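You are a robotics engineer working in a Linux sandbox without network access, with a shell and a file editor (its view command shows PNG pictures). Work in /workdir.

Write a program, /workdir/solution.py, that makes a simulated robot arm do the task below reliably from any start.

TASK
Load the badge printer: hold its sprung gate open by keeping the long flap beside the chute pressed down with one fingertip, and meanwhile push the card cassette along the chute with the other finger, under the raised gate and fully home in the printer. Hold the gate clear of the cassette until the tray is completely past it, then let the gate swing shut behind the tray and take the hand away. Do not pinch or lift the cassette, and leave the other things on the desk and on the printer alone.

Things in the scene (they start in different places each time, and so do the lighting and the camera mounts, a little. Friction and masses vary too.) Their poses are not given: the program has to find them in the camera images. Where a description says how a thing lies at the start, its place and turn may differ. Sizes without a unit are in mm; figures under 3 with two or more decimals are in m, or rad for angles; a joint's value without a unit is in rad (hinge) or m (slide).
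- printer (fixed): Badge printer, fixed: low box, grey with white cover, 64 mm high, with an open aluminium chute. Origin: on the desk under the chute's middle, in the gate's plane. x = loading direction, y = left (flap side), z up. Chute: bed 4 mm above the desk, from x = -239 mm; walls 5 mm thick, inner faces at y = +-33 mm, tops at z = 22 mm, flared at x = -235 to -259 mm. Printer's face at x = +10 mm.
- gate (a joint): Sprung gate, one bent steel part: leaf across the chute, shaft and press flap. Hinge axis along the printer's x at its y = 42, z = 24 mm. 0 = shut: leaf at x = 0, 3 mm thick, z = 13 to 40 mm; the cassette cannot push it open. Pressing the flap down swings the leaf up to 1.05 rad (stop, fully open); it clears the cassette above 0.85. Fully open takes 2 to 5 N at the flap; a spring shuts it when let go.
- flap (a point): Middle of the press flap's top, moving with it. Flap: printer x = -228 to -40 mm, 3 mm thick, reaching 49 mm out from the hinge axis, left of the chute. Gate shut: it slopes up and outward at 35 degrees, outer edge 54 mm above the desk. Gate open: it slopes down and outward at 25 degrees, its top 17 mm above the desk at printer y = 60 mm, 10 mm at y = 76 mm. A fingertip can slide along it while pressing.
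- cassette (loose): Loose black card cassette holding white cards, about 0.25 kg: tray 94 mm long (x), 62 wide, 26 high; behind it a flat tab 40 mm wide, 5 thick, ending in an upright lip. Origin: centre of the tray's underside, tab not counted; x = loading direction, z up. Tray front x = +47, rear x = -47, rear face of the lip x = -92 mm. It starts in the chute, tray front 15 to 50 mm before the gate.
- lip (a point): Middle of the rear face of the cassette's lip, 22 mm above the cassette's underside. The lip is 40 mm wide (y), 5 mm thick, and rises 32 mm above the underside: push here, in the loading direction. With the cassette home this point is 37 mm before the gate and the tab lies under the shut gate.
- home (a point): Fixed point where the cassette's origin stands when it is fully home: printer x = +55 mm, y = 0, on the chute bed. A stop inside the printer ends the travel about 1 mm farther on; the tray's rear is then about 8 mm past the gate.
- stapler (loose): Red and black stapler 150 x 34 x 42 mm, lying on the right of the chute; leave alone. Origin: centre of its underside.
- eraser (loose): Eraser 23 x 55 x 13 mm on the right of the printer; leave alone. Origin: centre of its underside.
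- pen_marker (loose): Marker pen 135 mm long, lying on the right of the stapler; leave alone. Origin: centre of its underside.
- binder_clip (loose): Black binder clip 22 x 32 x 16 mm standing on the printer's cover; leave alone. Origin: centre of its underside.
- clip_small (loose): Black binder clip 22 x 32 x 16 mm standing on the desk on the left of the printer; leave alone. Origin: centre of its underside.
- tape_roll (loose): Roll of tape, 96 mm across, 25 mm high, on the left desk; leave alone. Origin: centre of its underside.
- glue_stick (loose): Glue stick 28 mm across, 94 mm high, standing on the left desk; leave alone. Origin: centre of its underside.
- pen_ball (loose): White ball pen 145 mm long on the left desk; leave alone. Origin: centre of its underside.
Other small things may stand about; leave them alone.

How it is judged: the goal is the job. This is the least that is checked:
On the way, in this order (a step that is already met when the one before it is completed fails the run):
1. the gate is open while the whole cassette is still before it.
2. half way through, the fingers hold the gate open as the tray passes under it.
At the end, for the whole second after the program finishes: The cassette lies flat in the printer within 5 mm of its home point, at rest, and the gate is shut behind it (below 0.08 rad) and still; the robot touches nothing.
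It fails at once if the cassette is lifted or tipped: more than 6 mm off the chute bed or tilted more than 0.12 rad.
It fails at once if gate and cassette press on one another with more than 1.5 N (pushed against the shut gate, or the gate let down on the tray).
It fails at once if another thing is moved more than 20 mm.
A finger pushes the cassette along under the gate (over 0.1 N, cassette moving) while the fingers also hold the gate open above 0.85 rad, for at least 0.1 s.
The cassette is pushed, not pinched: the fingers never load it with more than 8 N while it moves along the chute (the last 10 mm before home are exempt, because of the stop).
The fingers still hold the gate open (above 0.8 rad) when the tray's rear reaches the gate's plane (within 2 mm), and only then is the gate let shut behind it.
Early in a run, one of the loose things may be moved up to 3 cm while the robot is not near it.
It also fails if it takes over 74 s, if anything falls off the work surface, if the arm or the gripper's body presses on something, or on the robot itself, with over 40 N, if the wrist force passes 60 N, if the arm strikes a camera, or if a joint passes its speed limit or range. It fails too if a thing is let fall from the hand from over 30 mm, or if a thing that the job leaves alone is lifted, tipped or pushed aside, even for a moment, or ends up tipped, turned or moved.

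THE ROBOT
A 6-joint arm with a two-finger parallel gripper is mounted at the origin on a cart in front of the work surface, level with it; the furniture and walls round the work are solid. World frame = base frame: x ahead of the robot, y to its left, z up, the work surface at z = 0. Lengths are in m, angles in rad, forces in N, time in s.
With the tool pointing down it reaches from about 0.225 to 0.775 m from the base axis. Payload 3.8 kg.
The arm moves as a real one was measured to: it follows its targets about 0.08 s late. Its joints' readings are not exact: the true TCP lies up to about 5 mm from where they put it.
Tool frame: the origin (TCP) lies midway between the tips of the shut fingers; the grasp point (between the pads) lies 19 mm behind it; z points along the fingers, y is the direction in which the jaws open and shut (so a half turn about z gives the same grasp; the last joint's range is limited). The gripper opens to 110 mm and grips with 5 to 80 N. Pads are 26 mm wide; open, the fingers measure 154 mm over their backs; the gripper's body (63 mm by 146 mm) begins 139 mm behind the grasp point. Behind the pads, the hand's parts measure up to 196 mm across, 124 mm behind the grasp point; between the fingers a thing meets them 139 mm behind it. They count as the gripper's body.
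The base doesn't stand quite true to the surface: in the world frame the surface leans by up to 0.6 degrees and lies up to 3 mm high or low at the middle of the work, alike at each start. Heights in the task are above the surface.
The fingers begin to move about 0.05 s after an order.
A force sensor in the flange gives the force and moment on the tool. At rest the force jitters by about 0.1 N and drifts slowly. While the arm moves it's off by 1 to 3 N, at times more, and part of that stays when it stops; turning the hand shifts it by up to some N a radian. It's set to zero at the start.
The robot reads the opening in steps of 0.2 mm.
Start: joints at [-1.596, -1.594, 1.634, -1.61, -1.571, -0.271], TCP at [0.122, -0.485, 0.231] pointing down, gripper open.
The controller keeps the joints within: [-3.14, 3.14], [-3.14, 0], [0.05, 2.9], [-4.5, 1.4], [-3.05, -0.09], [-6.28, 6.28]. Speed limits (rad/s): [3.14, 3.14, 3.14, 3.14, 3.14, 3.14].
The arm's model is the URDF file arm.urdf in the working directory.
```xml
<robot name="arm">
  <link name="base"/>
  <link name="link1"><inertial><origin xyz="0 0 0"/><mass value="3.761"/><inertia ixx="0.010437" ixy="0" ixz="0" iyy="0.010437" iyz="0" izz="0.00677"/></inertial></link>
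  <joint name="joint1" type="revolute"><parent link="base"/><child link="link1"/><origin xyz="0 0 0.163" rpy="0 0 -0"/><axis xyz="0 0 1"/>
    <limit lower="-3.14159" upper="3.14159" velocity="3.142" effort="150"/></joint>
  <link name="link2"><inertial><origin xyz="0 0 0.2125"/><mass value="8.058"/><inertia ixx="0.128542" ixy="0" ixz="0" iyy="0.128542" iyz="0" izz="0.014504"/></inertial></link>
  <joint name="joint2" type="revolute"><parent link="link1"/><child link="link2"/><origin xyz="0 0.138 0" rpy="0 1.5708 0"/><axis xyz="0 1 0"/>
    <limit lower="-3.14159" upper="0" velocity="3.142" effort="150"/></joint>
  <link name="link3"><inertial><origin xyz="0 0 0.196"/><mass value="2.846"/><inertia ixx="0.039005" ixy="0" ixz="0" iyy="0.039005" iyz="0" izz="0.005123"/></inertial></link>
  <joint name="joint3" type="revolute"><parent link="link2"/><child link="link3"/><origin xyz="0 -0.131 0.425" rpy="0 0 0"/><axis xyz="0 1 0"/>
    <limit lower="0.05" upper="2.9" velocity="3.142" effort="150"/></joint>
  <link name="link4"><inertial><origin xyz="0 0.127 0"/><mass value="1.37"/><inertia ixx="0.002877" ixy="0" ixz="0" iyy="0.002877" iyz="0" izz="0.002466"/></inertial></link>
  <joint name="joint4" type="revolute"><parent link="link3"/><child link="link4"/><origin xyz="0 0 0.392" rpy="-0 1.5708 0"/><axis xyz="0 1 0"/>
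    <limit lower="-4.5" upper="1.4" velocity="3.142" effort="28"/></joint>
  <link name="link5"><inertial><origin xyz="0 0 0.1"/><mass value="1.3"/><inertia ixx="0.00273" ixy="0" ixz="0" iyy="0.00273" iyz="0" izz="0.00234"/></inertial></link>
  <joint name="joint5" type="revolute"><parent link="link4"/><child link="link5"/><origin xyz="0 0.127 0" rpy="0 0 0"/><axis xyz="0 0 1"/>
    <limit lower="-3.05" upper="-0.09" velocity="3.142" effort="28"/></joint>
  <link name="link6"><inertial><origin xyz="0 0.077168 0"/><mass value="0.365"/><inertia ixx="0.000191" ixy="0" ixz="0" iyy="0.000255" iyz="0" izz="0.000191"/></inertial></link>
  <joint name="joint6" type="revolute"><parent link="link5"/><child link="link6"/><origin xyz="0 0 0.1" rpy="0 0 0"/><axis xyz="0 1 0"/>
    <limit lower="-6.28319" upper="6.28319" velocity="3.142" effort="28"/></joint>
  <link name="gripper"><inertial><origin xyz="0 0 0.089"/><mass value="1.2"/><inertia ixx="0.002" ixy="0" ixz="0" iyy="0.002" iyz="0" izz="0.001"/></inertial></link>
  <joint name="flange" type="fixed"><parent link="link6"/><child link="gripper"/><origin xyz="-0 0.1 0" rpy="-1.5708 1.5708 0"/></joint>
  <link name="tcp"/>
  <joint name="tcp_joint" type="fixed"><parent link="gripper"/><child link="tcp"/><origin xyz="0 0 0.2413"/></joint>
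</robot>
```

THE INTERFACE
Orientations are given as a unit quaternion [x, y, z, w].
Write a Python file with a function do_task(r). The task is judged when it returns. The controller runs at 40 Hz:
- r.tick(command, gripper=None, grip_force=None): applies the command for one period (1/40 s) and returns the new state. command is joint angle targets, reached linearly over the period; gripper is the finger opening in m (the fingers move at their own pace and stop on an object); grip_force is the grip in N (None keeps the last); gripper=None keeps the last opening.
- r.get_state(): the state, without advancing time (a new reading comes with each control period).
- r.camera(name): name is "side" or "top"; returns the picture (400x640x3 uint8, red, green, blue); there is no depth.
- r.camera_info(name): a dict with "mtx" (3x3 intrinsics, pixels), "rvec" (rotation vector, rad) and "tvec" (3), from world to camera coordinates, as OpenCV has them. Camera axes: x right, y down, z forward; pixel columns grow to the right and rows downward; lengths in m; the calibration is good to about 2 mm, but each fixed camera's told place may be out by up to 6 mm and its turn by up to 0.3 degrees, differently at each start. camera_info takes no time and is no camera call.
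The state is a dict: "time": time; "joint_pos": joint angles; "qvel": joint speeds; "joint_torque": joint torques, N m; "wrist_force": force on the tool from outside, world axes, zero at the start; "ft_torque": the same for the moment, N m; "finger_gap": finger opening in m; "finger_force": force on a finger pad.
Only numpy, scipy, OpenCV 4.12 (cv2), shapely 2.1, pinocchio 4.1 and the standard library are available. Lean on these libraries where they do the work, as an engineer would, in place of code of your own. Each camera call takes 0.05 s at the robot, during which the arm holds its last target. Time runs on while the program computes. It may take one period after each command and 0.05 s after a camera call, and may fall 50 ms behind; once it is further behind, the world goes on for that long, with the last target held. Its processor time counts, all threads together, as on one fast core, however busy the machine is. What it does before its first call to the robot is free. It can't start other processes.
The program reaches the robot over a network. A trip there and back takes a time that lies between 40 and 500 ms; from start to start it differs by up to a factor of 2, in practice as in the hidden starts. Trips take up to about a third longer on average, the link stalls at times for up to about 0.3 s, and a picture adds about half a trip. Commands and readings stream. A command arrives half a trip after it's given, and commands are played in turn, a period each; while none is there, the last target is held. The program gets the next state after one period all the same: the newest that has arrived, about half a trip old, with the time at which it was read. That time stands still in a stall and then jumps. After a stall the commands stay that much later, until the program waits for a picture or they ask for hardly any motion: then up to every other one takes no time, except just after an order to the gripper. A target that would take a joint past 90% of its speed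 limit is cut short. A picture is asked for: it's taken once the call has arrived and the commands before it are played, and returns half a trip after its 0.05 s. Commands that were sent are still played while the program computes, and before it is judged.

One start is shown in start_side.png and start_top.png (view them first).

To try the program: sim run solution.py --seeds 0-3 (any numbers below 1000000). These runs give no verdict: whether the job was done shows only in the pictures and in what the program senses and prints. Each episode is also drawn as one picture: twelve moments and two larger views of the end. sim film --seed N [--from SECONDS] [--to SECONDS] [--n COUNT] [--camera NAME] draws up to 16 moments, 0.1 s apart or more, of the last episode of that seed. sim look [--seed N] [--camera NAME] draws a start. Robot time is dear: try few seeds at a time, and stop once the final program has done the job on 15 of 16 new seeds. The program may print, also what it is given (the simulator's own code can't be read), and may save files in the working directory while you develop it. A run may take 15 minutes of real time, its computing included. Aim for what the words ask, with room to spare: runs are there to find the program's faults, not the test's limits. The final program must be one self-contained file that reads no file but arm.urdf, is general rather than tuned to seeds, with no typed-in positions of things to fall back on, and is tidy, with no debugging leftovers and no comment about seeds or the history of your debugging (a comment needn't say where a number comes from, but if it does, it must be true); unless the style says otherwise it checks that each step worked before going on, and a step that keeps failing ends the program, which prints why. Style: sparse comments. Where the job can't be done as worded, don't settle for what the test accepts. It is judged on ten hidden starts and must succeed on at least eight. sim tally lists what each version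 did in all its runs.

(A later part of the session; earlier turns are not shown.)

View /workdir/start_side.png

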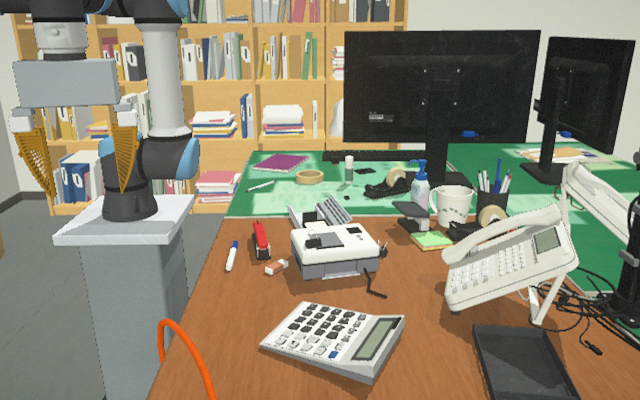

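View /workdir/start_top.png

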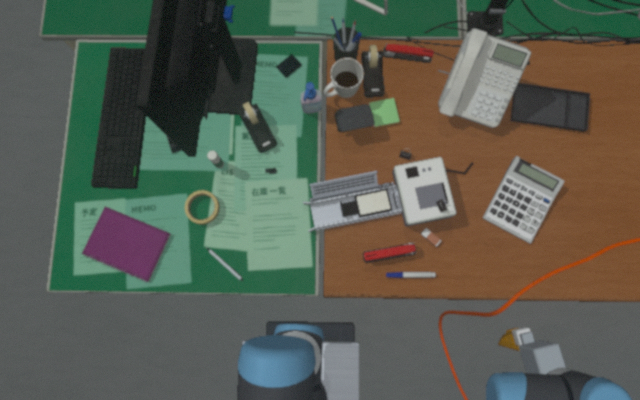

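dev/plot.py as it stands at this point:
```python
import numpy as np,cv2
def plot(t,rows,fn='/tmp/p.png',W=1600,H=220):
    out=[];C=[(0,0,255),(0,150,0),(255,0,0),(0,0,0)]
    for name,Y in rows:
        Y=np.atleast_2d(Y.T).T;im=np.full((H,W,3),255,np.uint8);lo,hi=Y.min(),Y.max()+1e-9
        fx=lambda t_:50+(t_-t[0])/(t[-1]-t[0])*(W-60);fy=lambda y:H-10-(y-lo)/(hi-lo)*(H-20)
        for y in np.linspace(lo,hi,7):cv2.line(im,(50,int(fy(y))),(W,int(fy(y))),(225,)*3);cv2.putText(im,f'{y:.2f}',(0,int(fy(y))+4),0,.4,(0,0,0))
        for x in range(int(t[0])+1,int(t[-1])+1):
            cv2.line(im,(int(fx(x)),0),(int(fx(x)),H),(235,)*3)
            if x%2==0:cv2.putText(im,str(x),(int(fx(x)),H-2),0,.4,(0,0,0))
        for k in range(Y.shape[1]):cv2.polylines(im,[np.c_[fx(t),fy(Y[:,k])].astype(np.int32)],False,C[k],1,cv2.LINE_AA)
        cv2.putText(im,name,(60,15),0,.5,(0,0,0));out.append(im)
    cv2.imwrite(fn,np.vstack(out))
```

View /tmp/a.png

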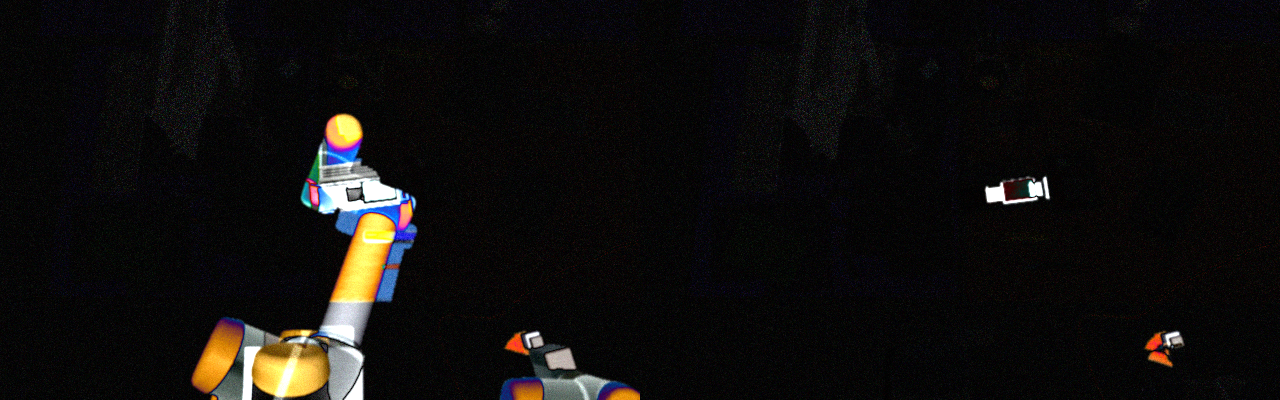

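```bash
cd /workdir; cat > solution.py <<'E'
"""Load the badge printer: one finger holds the flap down while the other pushes the cassette home.

The top camera finds the printer and the cassette; touch removes the remaining error.
Lengths are in mm, in the printer's frame unless a name says otherwise. A pose is (x, y, yaw) in the world.
"""
import cv2
import numpy as np
import pinocchio as pin
from scipy.ndimage import gaussian_filter1d, map_coordinates
from scipy.optimize import least_squares

cv2.setNumThreads(1)

DT = 1 / 40
TRIES = 3
X, Y, Z = np.eye(3)

HINGE_Y = 42
BED_Z = 4
LIP_TOP_Z = 36
LIP_HOME_X = -37
LIP_STOP_X = -36
LIP_REARMOST_X = -196    # farther back, the second finger could miss the flap's end
SHUT_SLOPE = np.tan(np.radians(35))
OPEN_SLOPE = np.tan(np.radians(25))

GAP = 64
PAD_HALF_WIDTH = 13
TIP_THICKNESS = 4.5
PRESS_Y = 67             # inner face of the finger on the flap
HAND_Y = PRESS_Y - GAP / 2
STANDOFF = 17
HOVER_Z = 72
LOOKOUT = (40, HAND_Y, 150)
REACH_ERROR = 16         # allowance for camera and arm errors together
SCENE_SETTLED = 8.0      # s; things may be moved early in a run
WRIST_LIMIT = 30         # N

# Look of the printer from above in the blue channel: (x0, x1, y0, y1, shade).
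PATCHES = [(-60, 190, -105, 115, 0.25), (-230, 0, -60, 105, 0.25), (-239, 10, -42, 42, 0.8),
           (-228, -40, 42, 80, 0.55), (10, 148, -84, 84, 1.0), (39, 71, 42, 70, 0.1),
           (52, 132, -50, 11, 0.55), (-165, -130, -20, 20, 0.1)]
# Edges of cover, display, panel, flap and chute as measured in pictures, brighter on their left.
EDGES = [((16, -84, 61), (142, -84, 61)), ((148, -78, 61), (148, 78, 61)),
         ((142, 84, 61), (16, 84, 61)), ((10.3, 78, 61), (10.3, -78, 61)),
         ((65, 41.5, 64), (45, 41.5, 64)), ((71.4, 64, 64), (71.4, 47, 64)),
         ((45, 69.5, 64), (65, 69.5, 64)), ((39, 47, 64), (39, 64, 64)),
         ((60, 11.3, 64), (120, 11.3, 64)), ((52, -40, 64), (52, 5, 64)),
         ((-45, 83.2, 54), (-200, 83.2, 54)), ((-38.7, 56, 34), (-38.7, 78, 50)),
         ((-200, -43.3, 4), (0, -43.3, 4))]


class Failure(Exception):
    pass


def rot_z(angle):
    return pin.rpy.rpyToMatrix(0.0, 0.0, float(angle))


def to_world(pose, points):
    return np.asarray(points, float) @ rot_z(pose[2]).T + [pose[0], pose[1], 0]


def to_printer(pose, points):
    return (np.asarray(points, float) - [pose[0], pose[1], 0]) @ rot_z(pose[2])


def grid(xs, ys, z):
    x, y = np.meshgrid(xs, ys)
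    return np.stack([x, y, np.full(x.shape, z)], -1).astype(float)


class TopView:
    """The blue channel of a top picture, sampled at world points."""

    def __init__(self, r):
        self.image = np.mean([r.camera("top")[..., 2] for _ in range(2)], axis=0)
        info = r.camera_info("top")
        self.matrix = np.asarray(info["mtx"])
        self.rotation = cv2.Rodrigues(np.asarray(info["rvec"]))[0]
        self.eye = -1000 * self.rotation.T @ np.ravel(info["tvec"])

    def __call__(self, points):
        u, v, w = np.moveaxis((points - self.eye) @ (self.matrix @ self.rotation).T, -1, 0)
        return map_coordinates(self.image, [v / w, u / w], mode="nearest")


def search_printer(view):
    """Rough pose, by template matching over the desk."""
    step, half, middle = 5, 46, -40 * X
    area = grid(np.arange(0, 1050, step), np.arange(-750, 600, step), 45)
    picture = view(area).astype(np.float32)
    span = np.arange(-half, half + 1) * step
    matches = []
    for yaw in np.radians(np.arange(0, 360, 4)):
        x, y, _ = np.moveaxis(grid(span, span, 0) @ rot_z(yaw) + middle, -1, 0)
        template = np.zeros(x.shape, np.float32)
        for x0, x1, y0, y1, shade in PATCHES:
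            template[(x > x0) & (x < x1) & (y > y0) & (y < y1)] = shade
        scores = cv2.matchTemplate(picture, template, cv2.TM_CCOEFF_NORMED, mask=np.sign(template))
        _, score, _, (col, row) = cv2.minMaxLoc(np.where(abs(scores) <= 1, scores, 0))
        origin = area[row + half, col + half] - rot_z(yaw) @ middle
        matches.append((score, origin[0], origin[1], yaw))
    return np.array(max(matches)[1:])


def fit_printer(view, pose):
    """Pose refined on the printer's edges, and the share of edge points that agree with it."""
    points, normals = [], []
    for a, b in np.array(EDGES, float):
        line = np.linspace(a, b, int(np.linalg.norm(b - a) / 4))
        normal = np.cross(Z, b - a)
        points.extend(line)
        normals.extend([normal / np.linalg.norm(normal)] * len(line))
    points, normals = np.array(points), np.array(normals)
    for reach in (12, 7, 4, 4):
        across = np.arange(-reach, reach, 0.2)
        scans = to_world(pose, points[:, None] + across[:, None] * normals[:, None])
        slope = gaussian_filter1d(view(scans), 5, order=1, mode="nearest")
        hits = scans[np.arange(len(points)), slope.argmax(1)]
        fit = least_squares(lambda p: np.sum((to_printer(p, hits) - points) * normals, 1),
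                            pose, loss="soft_l1", f_scale=0.5, x_scale="jac")
        pose = fit.x
    return pose, np.mean(abs(fit.fun) < 1.5)


def find_printer(r):
    for _ in range(TRIES):
        view = TopView(r)
        pose, agreement = fit_printer(view, search_printer(view))
        if agreement > 0.6:
            return pose
    raise Failure("the printer was not found in the top picture")


def find_lip(r, pose, x_max):
    """x of the lip's rear face: where the black tab begins on the bright chute bed."""
    step, tab = 0.5, 64
    xs = np.arange(-242, x_max, step)
    for _ in range(TRIES):
        view = TopView(r)
        profile = view(to_world(pose, grid(xs, np.arange(-8, 9, 2), BED_Z))).mean(0)
        shade = np.convolve(profile, np.ones(tab) / tab, "valid")
        dark = shade.argmin()
        first = max(dark - tab // 2, 0)
        x = xs[first + gaussian_filter1d(profile, 3, order=1)[first:dark + tab // 4].argmin()]
        if shade[dark] < 0.6 * np.percentile(profile, 80):
            eye = to_printer(pose, view.eye)
            # Seen from the front, the outline is the lip's top edge and not its foot.
            return x + max(eye[0] - x, 0) * (LIP_TOP_Z - BED_Z) / eye[2]
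    raise Failure("the cassette was not found in the chute")


class Arm:
    """Moves the TCP in the printer's frame, fingers down and jaws across the chute."""

    def __init__(self, r, pose):
        self.r, self.pose = r, pose
        self.model = pin.buildModelFromUrdf("arm.urdf")
        self.data = self.model.createData()
        self.tcp = self.model.getFrameId("tcp")
        self.state = r.get_state()
        self.q = np.array(self.state["joint_pos"])
        self.q_start = self.q.copy()
        self.target = self.position
        jaws = self.forward(self.q).rotation[:, 1]
        self.rotation = max((rot_z(pose[2]) @ np.diag([-s, s, -1.0]) for s in (1, -1)),
                            key=lambda rotation: rotation[:, 1] @ jaws)

    def forward(self, q):
        pin.framesForwardKinematics(self.model, self.data, np.array(q))
        return self.data.oMf[self.tcp].copy()

    def inverse(self, point):
        goal = pin.SE3(self.rotation, to_world(self.pose, point) / 1000)
        q = self.q.copy()
        for _ in range(60):
            error = pin.log6(self.forward(q).actInv(goal)).vector
            size = np.linalg.norm(error)
            if size < 1e-6:
                return q
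            jacobian = pin.computeFrameJacobian(self.model, self.data, q, self.tcp)
            q += np.linalg.solve(jacobian, error) * min(1, 0.3 / size)
        raise Failure("the chute is out of reach")

    @property
    def position(self):
        return to_printer(self.pose, 1000 * self.forward(self.state["joint_pos"]).translation)

    @property
    def load(self):
        """Pad force in N, which reads about half the sum of both fingers' contact forces."""
        return self.state["finger_force"]

    def tick(self, q, **gripper):
        self.q = q
        self.state = self.r.tick(q, **gripper)
        if np.linalg.norm(self.state["wrist_force"]) > WRIST_LIMIT:
            self.r.tick(np.array(self.state["joint_pos"]))
            raise Failure("the hand ran into something")

    def step(self, point):
        self.target = np.array(point, float)
        self.tick(self.inverse(self.target))

    def settle(self):
        """Hold until the readings have caught up; a picture waits for all queued commands."""
        for _ in range(8):
            self.tick(self.q)
        self.r.camera("side")
        self.tick(self.q)

    def set_gap(self, gap):
        for _ in range(120):
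            self.tick(self.q, gripper=gap / 1000, grip_force=40)
            if abs(1000 * self.state["finger_gap"] - gap) < 1.5:
                return
        raise Failure("the fingers did not reach their opening")

    @staticmethod
    def ease(start, end, duration):
        t = np.linspace(0, 1, int(max(duration, 0.25) / DT) + 1)[1:, None]
        return start + (end - start) * t * t * (3 - 2 * t)

    def swing(self, q):
        for joints in self.ease(self.q, q, np.abs(q - self.q).max() / 0.6):
            self.tick(joints)
        self.target = to_printer(self.pose, 1000 * self.forward(q).translation)

    def move(self, point, speed):
        point = np.array(point, float)
        for p in self.ease(self.target, point, np.linalg.norm(point - self.target) / speed):
            self.step(p)

    def advance(self, direction, speed, drift=0.0):
        """One period along a direction, pausing when the readings fall too far behind."""
        lead = (self.target - self.position) @ direction
        self.step(self.target + (direction * speed + drift) * DT * (lead < 1.5 + 0.4 * speed))

    def feel(self, direction, distance, speed, rise):
        """Advance until the load rises sharply; return where the rise began, or None."""
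        end = self.target @ direction + distance
        places, loads = [], []
        while self.target @ direction < end:
            places.append(self.position)
            loads.append(self.load)
            behind = np.flatnonzero((places[-1] - places) @ direction > 1.5)
            base = loads[behind[-1] if len(behind) else 0]
            if loads[-1] > base + rise:
                return places[np.flatnonzero(np.array(loads) <= base + 0.1)[-1]]
            self.advance(direction, speed)
        return None


def locate_cassette(arm):
    """Look at the lip from beside it, first nudging the cassette up if it lies too far back."""
    for _ in range(TRIES):
        arm.move(LOOKOUT, 120)
        while arm.state["time"] < SCENE_SETTLED:
            arm.tick(arm.q)
        arm.settle()
        lip = find_lip(arm.r, arm.pose, x_max=-95)
        if lip > LIP_REARMOST_X:
            return lip
        behind = lip - PAD_HALF_WIDTH - STANDOFF
        arm.set_gap(0)
        arm.move((behind, 0, HOVER_Z), 120)
        arm.move((behind, 0, 24), 40)
        arm.move((LIP_REARMOST_X + REACH_ERROR + 4 - PAD_HALF_WIDTH, 0, 24), 15)
        arm.move(arm.target - 8 * X, 15)
        arm.move(arm.target + 80 * Z, 80)
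    raise Failure("the cassette stays too far back in the chute")


def flap_stroke(y):
    """Fingertip travel from shut to fully open when the finger's inner face is at y."""
    return (y - HINGE_Y) * (SHUT_SLOPE + OPEN_SLOPE) + TIP_THICKNESS * SHUT_SLOPE


def press_flap(arm):
    """Press down to the gate's stop; return the stop's height and the finger's true y, or None."""
    touch = arm.feel(-Z, HOVER_Z - 30, 12, rise=0.15)
    if touch is None:
        return None
    arm.settle()
    stop = arm.feel(-Z, 14, 10, rise=1.2)
    if stop is None:
        stop = arm.feel(-Z, arm.target[2] + 3, 4, rise=1.2)
    if stop is None:
        return None
    y = PRESS_Y + (touch[2] - stop[2] - flap_stroke(PRESS_Y)) / (SHUT_SLOPE + OPEN_SLOPE)
    return (stop[2], y) if abs(y - PRESS_Y) < REACH_ERROR else None


def open_gate(arm):
    """Hold the flap just above its stop, one finger behind the lip; return lip x and stop height."""
    for shift in (0, -8, 8):
        lip = locate_cassette(arm)
        arm.set_gap(GAP)
        arm.move((lip - PAD_HALF_WIDTH - STANDOFF, HAND_Y + shift, HOVER_Z), 120)
        arm.settle()
        pressed = press_flap(arm)
        if pressed is not None:
            stop_z, y = pressed
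            x, hand_y, _ = arm.target
            arm.move((x, hand_y, stop_z + 2), 6)
            arm.move(arm.target + (PRESS_Y - y) * (Y - OPEN_SLOPE * Z), 8)
            arm.settle()
            stop = arm.feel(-Z, 7, 3, rise=0.8)
            if stop is not None:
                arm.move((*arm.target[:2], stop[2] + 1), 6)
                print(f"gate open; sideways error of {y - PRESS_Y:+.1f} mm corrected")
                return lip, stop[2]
        arm.move((*arm.target[:2], HOVER_Z + 10), 30)
    raise Failure("the flap could not be pressed to its stop")


def slide(arm, end_x, stop_z, free_load, held_load):
    """Push on to end_x, keeping the flap lightly on its stop; end early if the way is blocked."""
    goal = free_load + 0.9
    while arm.target[0] < end_x and arm.load < goal + 2.0:
        if arm.load < 0.5 * held_load:
            raise Failure("the finger slipped off the flap")
        z = arm.target[2]
        climb = np.clip(0.6 * (arm.load - goal), -0.6 * (z > stop_z - 5), 0.4 * (z < stop_z + 3))
        arm.advance(X, 14, climb * Z)


def push_home(arm, lip, stop_z):
    arm.move(arm.target + 2.5 * X, 6)
    arm.settle()
    held_load = arm.load
    contact = arm.feel(X, STANDOFF + REACH_ERROR, 8, rise=0.08 + 0.02 * held_load)
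    arm.settle()
    free_load = arm.load
    seen_end = LIP_STOP_X - PAD_HALF_WIDTH
    end, slack = (seen_end, REACH_ERROR) if contact is None else (contact[0] + LIP_STOP_X - lip, 5)

    arm.move((*arm.target[:2], stop_z - 0.5), 4)
    for _ in range(TRIES):
        slide(arm, end - slack - 2, stop_z, free_load, held_load)
        stop = arm.feel(X, seen_end + REACH_ERROR - arm.target[0], 3, rise=1.0)
        if stop is None:
            raise Failure("the cassette met no stop")
        arm.move(arm.target - 9 * X, 10)
        arm.settle()
        if arm.load < 0.5 * held_load:
            raise Failure("the finger slipped off the flap")
        if stop[0] > end - slack:
            print(f"cassette at its stop, {stop[0] - end:+.1f} mm from where it was expected")
            return
    raise Failure("the cassette jams before home; the gate is left held open")


def shut_gate(arm):
    """Rise with the flap; if the gate shuts, the flap follows the finger for its whole stroke."""
    bottom = top = arm.position[2]
    while arm.target[2] < HOVER_Z:
        arm.advance(Z, 18)
        if arm.load > 0.05:
            top = arm.position[2]
    arm.move(arm.target + 100 * Z, 100)
    if top - bottom < flap_stroke(PRESS_Y) - 6:
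        raise Failure("the gate did not swing shut")
    print(f"gate shut; the flap rose {top - bottom:.1f} mm")


def load_printer(r):
    arm = Arm(r, find_printer(r))
    arm.swing(arm.inverse(LOOKOUT))
    lip, stop_z = open_gate(arm)
    push_home(arm, lip, stop_z)
    shut_gate(arm)
    arm.swing(arm.q_start)
    arm.settle()
    offset = find_lip(r, arm.pose, x_max=2) - LIP_HOME_X
    if abs(offset) > 5:
        raise Failure(f"the cassette lies {offset:+.1f} mm from home")
    print(f"done; the cassette is seen {offset:+.1f} mm from home")


def do_task(r):
    try:
        load_printer(r)
    except Failure as failure:
        print(f"stopped: {failure}")
E
cat > dev/wrap_tail.py <<'E'

import pickle,glob
_do=do_task
def do_task(r):
    log=[];pics=[];ot=Arm.tick;oi=TopView.__init__;of=Arm.feel;ol=globals()['find_lip'];A=[]
    def tick(s,q,**k):
        if not A:A.append(s)
        ot(s,q,**k);R=rot_z(s.pose[2]).T;st=s.state
        log.append(np.r_[st['time'],s.target,s.position,R@st['wrist_force'],R@st['ft_torque'],st['finger_gap'],s.load])
    def init(s,r):oi(s,r);pics.append(s.image.astype(np.uint8))
    def feel(s,d,*a,**k):
        v=of(s,d,*a,**k);print(' feel',d.astype(int),None if v is None else v.round(1),round(s.load,2),'t',round(s.state['time'],1));return v
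    def fl(*a,**k):
        v=ol(*a,**k);print(' lip',v);return v
    Arm.tick=tick;TopView.__init__=init;Arm.feel=feel;globals()['find_lip']=fl
    _do(r);print(A[0].pose.round(2))
    pickle.dump((np.array(log),pics,A[0].pose),open(f"data/w{len(glob.glob('data/w*')):02d}.pkl",'wb'))
E
cat > dev/s2.py <<'E'
import sys,pickle;sys.path.insert(0,'dev')
from plot import *
rows=[];ims=[]
for f in sys.argv[1:]:
    L,pics,p=pickle.load(open(f,'rb'));L=L[(L[:,0]>10)&(L[:,0]<L[-1,0]-3)]
    plot(L[:,0],[(f+' F, ff',np.c_[L[:,7:10],L[:,14]]),('z',np.minimum(L[:,6],L[:,6].min()+8))],H=170);rows.append(cv2.imread('/tmp/p.png'))
    ims.append(np.hstack([cv2.resize(a[110:280,270:490],None,fx=2,fy=2) for a in (pics[0],pics[-2],pics[-1])]))
cv2.imwrite('/tmp/p.png',np.vstack(rows));cv2.imwrite('/tmp/a.png',np.vstack(ims))
E
cat solution.py dev/wrap_tail.py > dev/w.py; sim run dev/w.py --seeds 1-3; python dev/s2.py data/w0[0-2].pkl
```

View /tmp/p.png

View /tmp/a.png

```text
seed 1: ran (50.07 s, 0.84 s of it while the program computed)
  peaks (forces smoothed over 0.04 s; joint_speed as a share of its limit): {'wrist_N': 18.54, 'joint_speed': 0.29}
  printed:
     lip -176.0
     feel [ 0  0 -1] [-206.   35.   50.] 0.88 t 14.0
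     feel [ 0  0 -1] None 1.2 t 15.8
     feel [ 0  0 -1] [-205.8   35.1   17.6] 2.49 t 20.1
     feel [ 0  0 -1] [-205.8   35.    17.6] 2.1 t 22.5
    gate open; sideways error of +0.1 mm corrected
     feel [1 0 0] [-183.    35.2   18.7] 1.79 t 26.5
     feel [1 0 0] [-40.8  35.4  18.1] 4.04 t 40.5
    cassette at its stop, +2.2 mm from where it was expected
    gate shut; the flap rose 32.2 mm
     lip -41.5
    done; the cassette is seen -4.5 mm from home
    [ 579.24 -168.79    5.5 ]
seed 2: ran (49.75 s, 0.45 s of it while the program computed)
  peaks (forces smoothed over 0.04 s; joint_speed as a share of its limit): {'wrist_N': 12.3, 'joint_speed': 0.29}
  printed:
     lip -169.0
     feel [ 0  0 -1] [-199.   35.   54.] 0.65 t 13.5
     feel [ 0  0 -1] None 0.96 t 15.3
     feel [ 0  0 -1] [-198.9   35.1   16. ] 2.25 t 21.2
     feel [ 0  0 -1] [-198.9   30.4   18.1] 2.07 t 24.2
    gate open; sideways error of +4.9 mm corrected
     feel [1 0 0] [-185.    30.4   19.2] 1.62 t 27.2
     feel [1 0 0] [-50.   30.7  19. ] 3.88 t 40.5
    cassette at its stop, +1.9 mm from where it was expected
    gate shut; the flap rose 31.3 mm
     lip -35.0
    done; the cassette is seen +2.0 mm from home
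    [ 548.95 -247.72    5.07]
seed 3: ran (47.68 s, 0.53 s of it while the program computed)
  peaks (forces smoothed over 0.04 s; joint_speed as a share of its limit): {'wrist_N': 16.47, 'joint_speed': 0.29}
  printed:
     lip -185.5
     feel [ 0  0 -1] [-215.5   35.    47.7] 0.34 t 14.2
     feel [ 0  0 -1] None 1.45 t 16.0
     feel [ 0  0 -1] [-215.2   35.1   20.2] 2.98 t 19.4
     feel [ 0  0 -1] [-215.3   39.2   18.3] 2.05 t 22.1
    gate open; sideways error of -4.1 mm corrected
     feel [1 0 0] [-204.2   39.4   19.4] 1.74 t 24.6
     feel [1 0 0] [-54.5  39.6  18.7] 3.82 t 38.5
    cassette at its stop, +0.2 mm from where it was expected
    gate shut; the flap rose 33.1 mm
     lip -35.5
    done; the cassette is seen +1.5 mm from home
    [ 564.44 -290.05    5.24]
seed 1 drawn, picture: /workdir/pics/film_20_1.png
seed 2 drawn, picture: /workdir/pics/film_20_2.png
seed 3 drawn, picture: /workdir/pics/film_20_3.png
3 run
```

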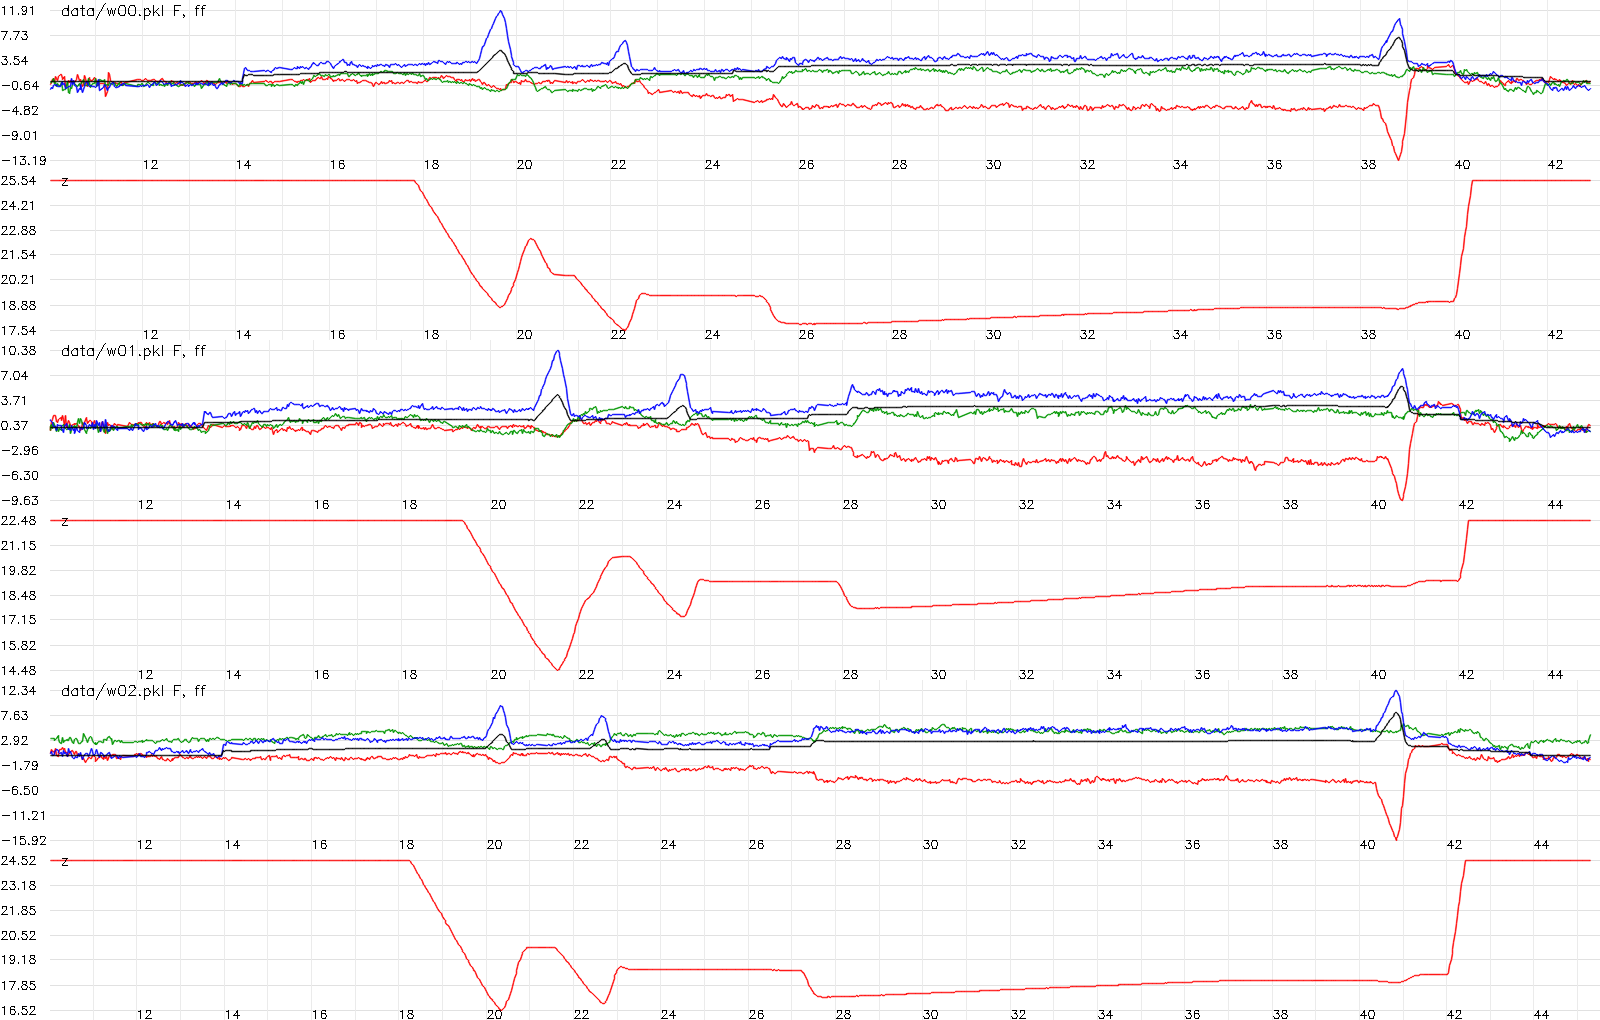

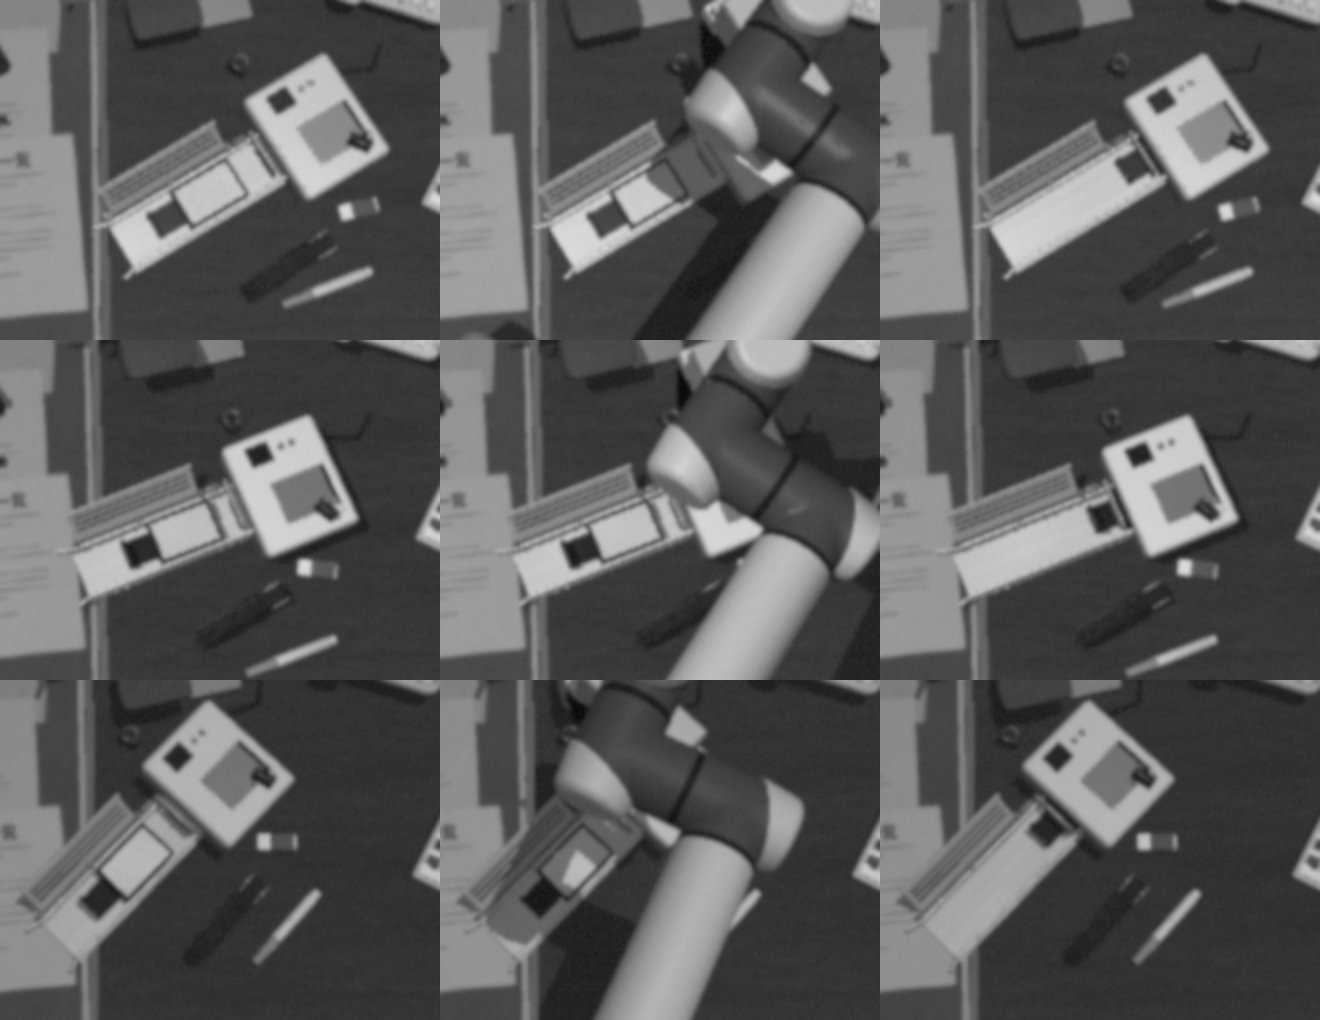

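```bash
cd /workdir; cat > dev/t2.py <<'E'
import sys,pickle,glob;sys.path.insert(0,'.');sys.path.insert(0,'dev')
from solution import *
from plot import plot
class R:
    def __init__(s,im,i):s.im=im;s.i=i
    def camera(s,n):return s.im if s.im.ndim==3 else np.dstack([s.im]*3)
    def camera_info(s,n):return s.i
G=[pickle.load(open(f,'rb')) for f in sorted(glob.glob('data/g*'))]
if __name__=='__main__':
  rows=[];ims=[]
  xs=np.arange(-242,20,.5)
  for k,g in((0,2),(1,1),(2,3)):
    L,pics,p=pickle.load(open(f'data/w0{k}.pkl','rb'))
    V=[TopView(R(a,G[g]['top_info'])) for a in pics]
    rows.append((str(k),np.array([v(to_world(p,grid(xs,np.arange(-8,9,2),4))).mean(0) for v in V]).T))
    ims.append(np.hstack([v(to_world(p,grid(xs,np.arange(50,-50,-.5),4))) for v in V]))
  plot(xs/10,rows,W=1572);a=cv2.imread('/tmp/p.png');cv2.imwrite('/tmp/a.png',np.vstack([a,np.dstack([np.vstack(ims).clip(0,255).astype(np.uint8)]*3)]))
E
python dev/t2.py
```

View /tmp/a.png

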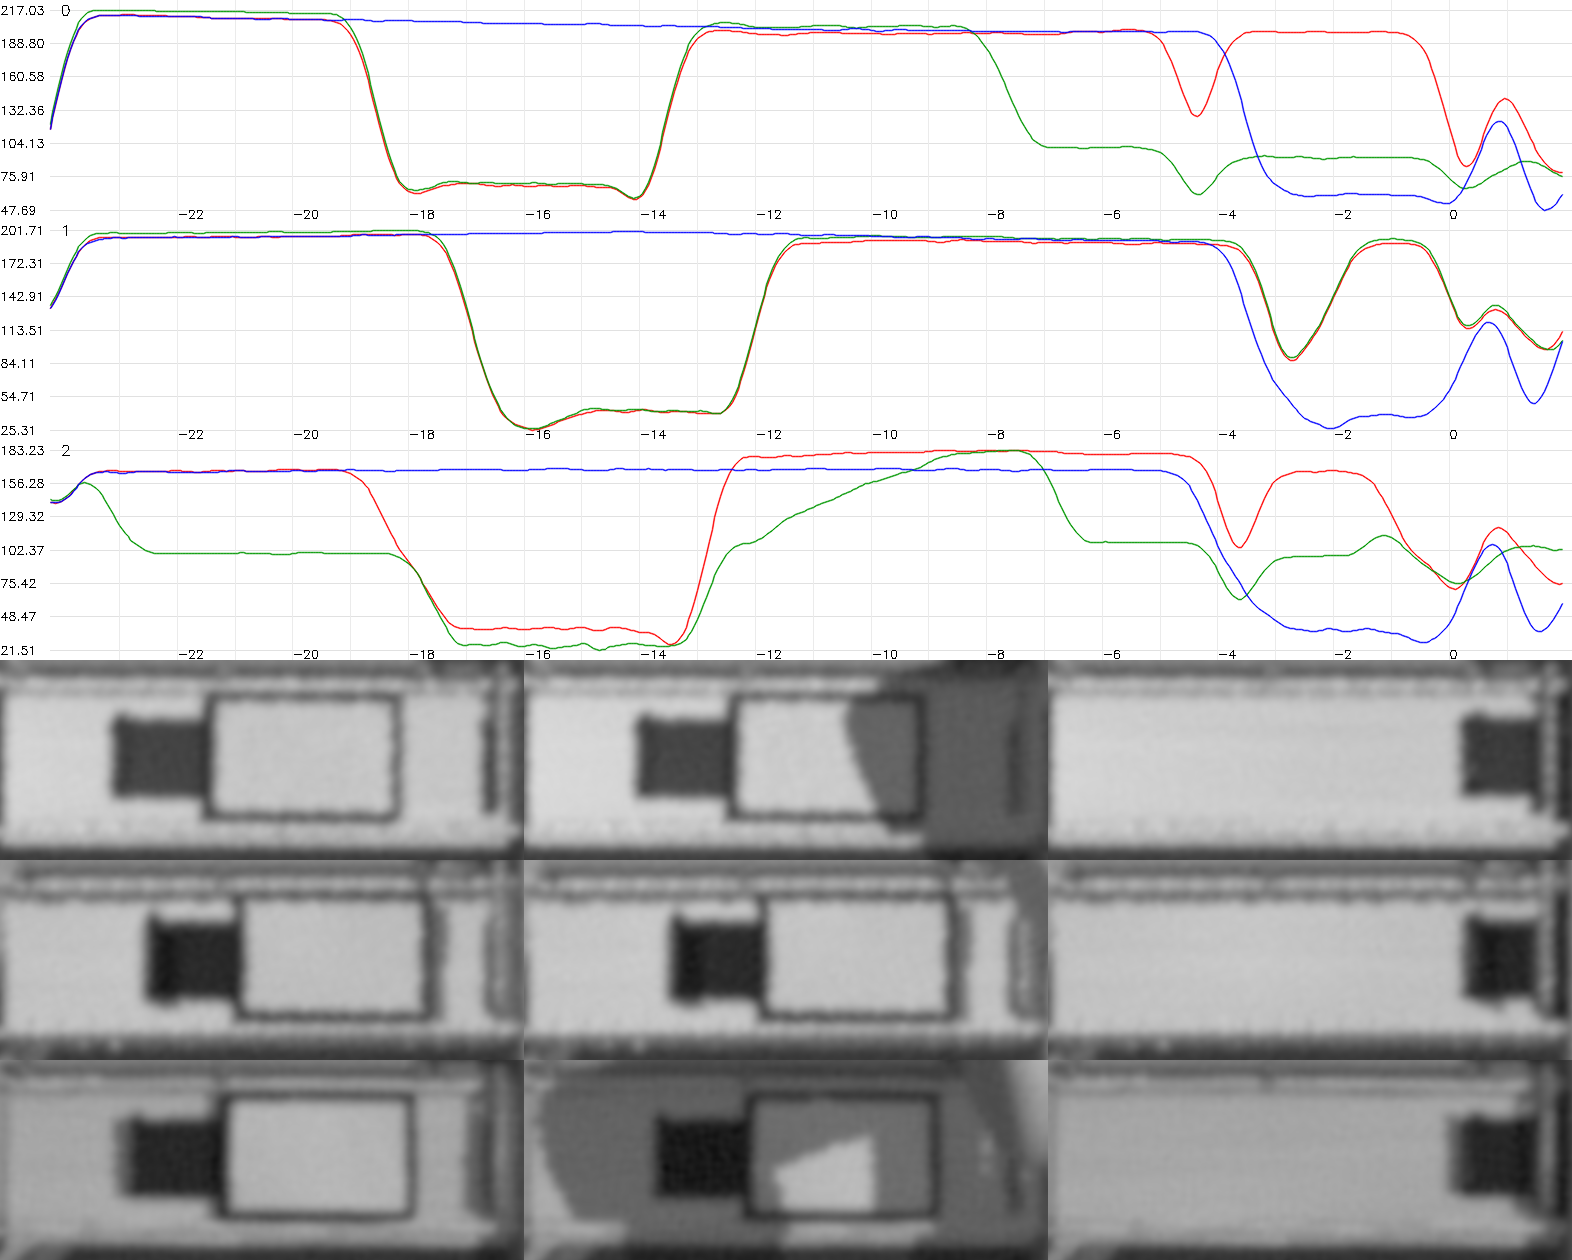

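```bash
cd /workdir; python - <<'E'
s=open('solution.py').read()
a=s.index('def find_lip');b=s.index('class Arm')
s=s[:a]+'''def scan_chute(r, pose, z, tab_before):
    """Brightness along the chute's middle: (xs, profile, index of the black tab's middle)."""
    xs = np.arange(-242, 20, 0.5)
    for _ in range(TRIES):
        profile = TopView(r)(to_world(pose, grid(xs, np.arange(-8, 9, 2), z))).mean(0)
        tab = uniform_filter1d(profile, 60)[xs < tab_before].argmin()
        if profile[tab] < 0.6 * np.percentile(profile, 80):
            return xs, profile, tab
    raise Failure("the cassette was not found in the chute")


def find_lip(r, pose):
    """x of the lip's rear face, from the cards' rear edge: shadows blur the lip's own outline."""
    xs, profile, tab = scan_chute(r, pose, CARDS_Z, tab_before=-105)
    slope = gaussian_filter1d(profile, 3, order=1)[tab:tab + 90]
    rises, _ = find_peaks(slope, height=0.3 * slope.max())
    if not len(rises):
        raise Failure("the cards were not found in the cassette")
    return xs[tab + rises[0]] - LIP_TO_CARDS


def find_loaded_lip(r, pose):
    """x of the lip's rear face once the cards are hidden in the printer."""
    xs, profile, tab = scan_chute(r, pose, BED_Z, tab_before=-10)
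    below_shadow = 0.72 * profile[tab] + 0.28 * np.percentile(profile, 80)
    return xs[np.flatnonzero(profile[:tab] > below_shadow).max(initial=0)] - 1


'''+s[b:]
s=s.replace("import gaussian_filter1d, map_coordinates","import gaussian_filter1d, map_coordinates, uniform_filter1d").replace("import least_squares\n","import least_squares\nfrom scipy.signal import find_peaks\n")
s=s.replace("LIP_TOP_Z = 36\n","CARDS_Z = 29\nLIP_TO_CARDS = 48\n").replace("find_lip(arm.r, arm.pose, x_max=-95)","find_lip(arm.r, arm.pose)").replace("find_lip(r, arm.pose, x_max=2)","find_loaded_lip(r, arm.pose)")
open('solution.py','w').write(s)
E
cat > dev/t3.py <<'E'
import sys;sys.path.insert(0,'dev')
from t2 import *
for k,g,tr in((0,2,-185.7),(1,1,-171),(2,3,-178.2)):
    L,pics,p=pickle.load(open(f'data/w0{k}.pkl','rb'));i=G[g]['top_info']
    print(tr,[find_lip(R(a,i),p) for a in pics[:2]],find_loaded_lip(R(pics[-1],i),p))
L,pics,p,i,j=pickle.load(open('data/e0.pkl','rb'));print(-160.6,find_lip(R(G[0]['top'],i),p),find_loaded_lip(R(pics[-1][1],i),p))
for g in G:
    r=R(g['top'],g['top_info']);p=find_printer(r);print(find_lip(r,p),end=' ')
E
python dev/t3.py
```

```text
-185.7 [np.float64(-187.0), np.float64(-187.0)] -35.0
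-171 [np.float64(-171.0), np.float64(-171.0)] -33.0
-178.2 [np.float64(-179.5), np.float64(-179.5)] -37.5
-160.6 -161.5 -34.0
-161.5 -171.0 -187.0 -179.5 -181.0 -188.0 -188.5 -160.0 -179.0 -165.0 -172.0 -183.5 -177.5 -187.0 -168.0 -170.0
```

```bash
cd /workdir; sed -i 's/^LIP_TO_CARDS = 48/LIP_TO_CARDS = 47/; s/max(initial=0)\] - 1/max(initial=0)] - 2/; s/arm.target\[0\], 3, rise=1.0)/arm.target[0], 2, rise=0.8)/' solution.py
mk(){ cat solution.py dev/wrap_tail.py > dev/$1.py; cat >> dev/$1.py <<E

LIP_REARMOST_X=$4
_ai=Arm.__init__
def _i(s,r,pose):
    _ai(s,r,pose); inv=s.inverse; off=np.array([$2,$3,0.]); true=pose.copy()
    s.pose=np.r_[to_world(pose,off)[:2],pose[2]]
    for n in('find_lip','find_loaded_lip'):
        globals()[n]=(lambda f:lambda r,p:f(r,true))(globals()[n])
Arm.__init__=_i
E
}
mk f1 8 11 -196; mk f2 -5 -8 -180
sim run dev/f1.py --seeds 2-2; sim run dev/f2.py --seeds 3-3;  python dev/s2.py data/w0[3-4].pkl
```

View /tmp/p.png

```text
seed 2: ran (62.38 s, 0.76 s of it while the program computed)
  peaks (forces smoothed over 0.04 s; joint_speed as a share of its limit): {'wrist_N': 11.19, 'joint_speed': 0.29}
  printed:
     lip -170.0
     feel [ 0  0 -1] None 0.0 t 15.3
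     lip -170.0
     feel [ 0  0 -1] [-200.   27.   59.] 0.37 t 23.8
     feel [ 0  0 -1] None 0.79 t 25.7
     feel [ 0  0 -1] [-199.9   27.1   14.6] 2.22 t 33.2
     feel [ 0  0 -1] [-199.8   16.9   19.2] 2.25 t 37.0
    gate open; sideways error of +10.4 mm corrected
     feel [1 0 0] [-192.8   16.9   20.4] 1.79 t 39.1
     feel [1 0 0] [-58.6  17.2  20.1] 3.89 t 53.2
    cassette at its stop, +0.2 mm from where it was expected
    gate shut; the flap rose 29.0 mm
    done; the cassette is seen +2.5 mm from home
    [ 562.04 -251.41    5.07]
seed 2 drawn, picture: /workdir/pics/film_21_2.png
1 run
seed 3: ran (57.28 s, 0.53 s of it while the program computed)
  peaks (forces smoothed over 0.04 s; joint_speed as a share of its limit): {'wrist_N': 11.04, 'joint_speed': 0.29}
  printed:
     lip -186.0
     lip -160.0
     feel [ 0  0 -1] [-190.    35.    42.5] 0.75 t 25.4
     feel [ 0  0 -1] None 2.56 t 27.3
     feel [ 0  0 -1] [-189.6   35.4   23.6] 3.59 t 28.2
     feel [ 0  0 -1] [-189.8   46.6   18.7] 2.14 t 31.8
    gate open; sideways error of -11.5 mm corrected
     feel [1 0 0] [-173.3   46.8   19.8] 1.62 t 35.0
     feel [1 0 0] [-49.5  47.1  19. ] 3.79 t 48.1
    cassette at its stop, -0.2 mm from where it was expected
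    gate shut; the flap rose 32.0 mm
    done; the cassette is seen +1.0 mm from home
    [ 555.   -289.8     5.24]
seed 3 drawn, picture: /workdir/pics/film_22_3.png
1 run
```

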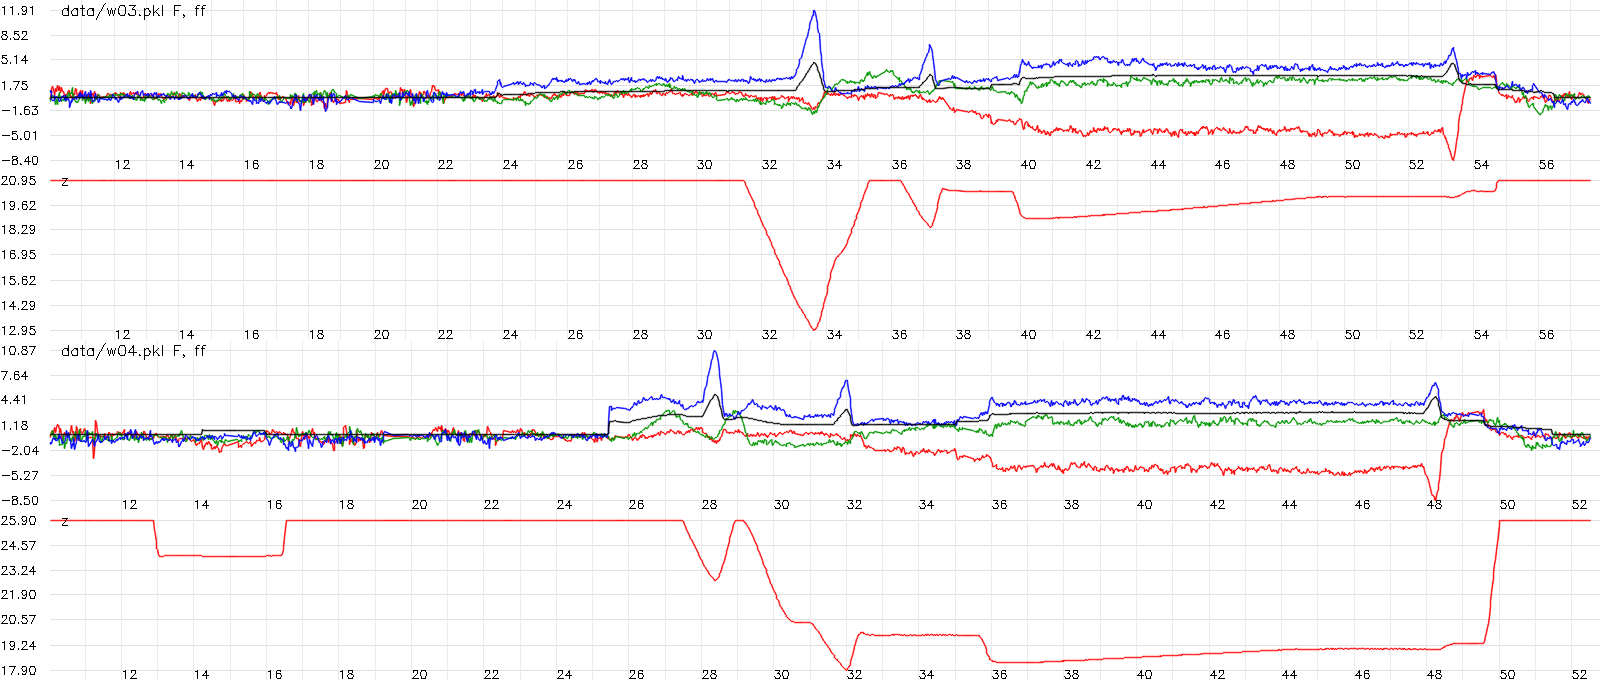

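```bash
cd /workdir; sim run solution.py --seeds 100-105
```

```text
seed 100: ran (45.54 s, 0.61 s of it while the program computed)
  peaks (forces smoothed over 0.04 s; joint_speed as a share of its limit): {'wrist_N': 9.95, 'joint_speed': 0.29}
  printed:
    gate open; sideways error of -4.6 mm corrected
    cassette at its stop, +0.6 mm from where it was expected
    gate shut; the flap rose 31.1 mm
    done; the cassette is seen +1.5 mm from home
seed 101: ran (48.23 s, 0.61 s of it while the program computed)
  peaks (forces smoothed over 0.04 s; joint_speed as a share of its limit): {'wrist_N': 9.03, 'joint_speed': 0.29}
  printed:
    gate open; sideways error of -1.4 mm corrected
    cassette at its stop, -0.7 mm from where it was expected
    gate shut; the flap rose 32.9 mm
    done; the cassette is seen -1.0 mm from home
seed 102: ran (51.33 s, 0.58 s of it while the program computed)
  peaks (forces smoothed over 0.04 s; joint_speed as a share of its limit): {'wrist_N': 9.02, 'joint_speed': 0.29}
  printed:
    gate open; sideways error of +10.5 mm corrected
    cassette at its stop, -0.2 mm from where it was expected
    gate shut; the flap rose 29.0 mm
    done; the cassette is seen +1.0 mm from home
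seed 103: ran (51.65 s, 0.56 s of it while the program computed)
  peaks (forces smoothed over 0.04 s; joint_speed as a share of its limit): {'wrist_N': 11.75, 'joint_speed': 0.29}
  printed:
    gate open; sideways error of +7.7 mm corrected
    cassette at its stop, +0.5 mm from where it was expected
    gate shut; the flap rose 30.7 mm
    done; the cassette is seen +2.5 mm from home
seed 104: ran (48.4 s, 0.63 s of it while the program computed)
  peaks (forces smoothed over 0.04 s; joint_speed as a share of its limit): {'wrist_N': 10.21, 'joint_speed': 0.29}
  printed:
    gate open; sideways error of -8.0 mm corrected
    cassette at its stop, +1.0 mm from where it was expected
    gate shut; the flap rose 32.8 mm
    done; the cassette is seen -1.0 mm from home
seed 105: ran (51.73 s, 0.57 s of it while the program computed)
  peaks (forces smoothed over 0.04 s; joint_speed as a share of its limit): {'wrist_N': 9.31, 'joint_speed': 0.29}
  printed:
    gate open; sideways error of +8.2 mm corrected
    cassette at its stop, +0.2 mm from where it was expected
    gate shut; the flap rose 29.7 mm
    done; the cassette is seen +1.5 mm from home
seed 100 drawn, picture: /workdir/pics/film_28_100.png
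seed 101 drawn, picture: /workdir/pics/film_28_101.png
seed 102 drawn, picture: /workdir/pics/film_28_102.png
seed 103 drawn, picture: /workdir/pics/film_28_103.png
seed 104 drawn, picture: /workdir/pics/film_28_104.png
seed 105 drawn, picture: /workdir/pics/film_28_105.png
6 run
```

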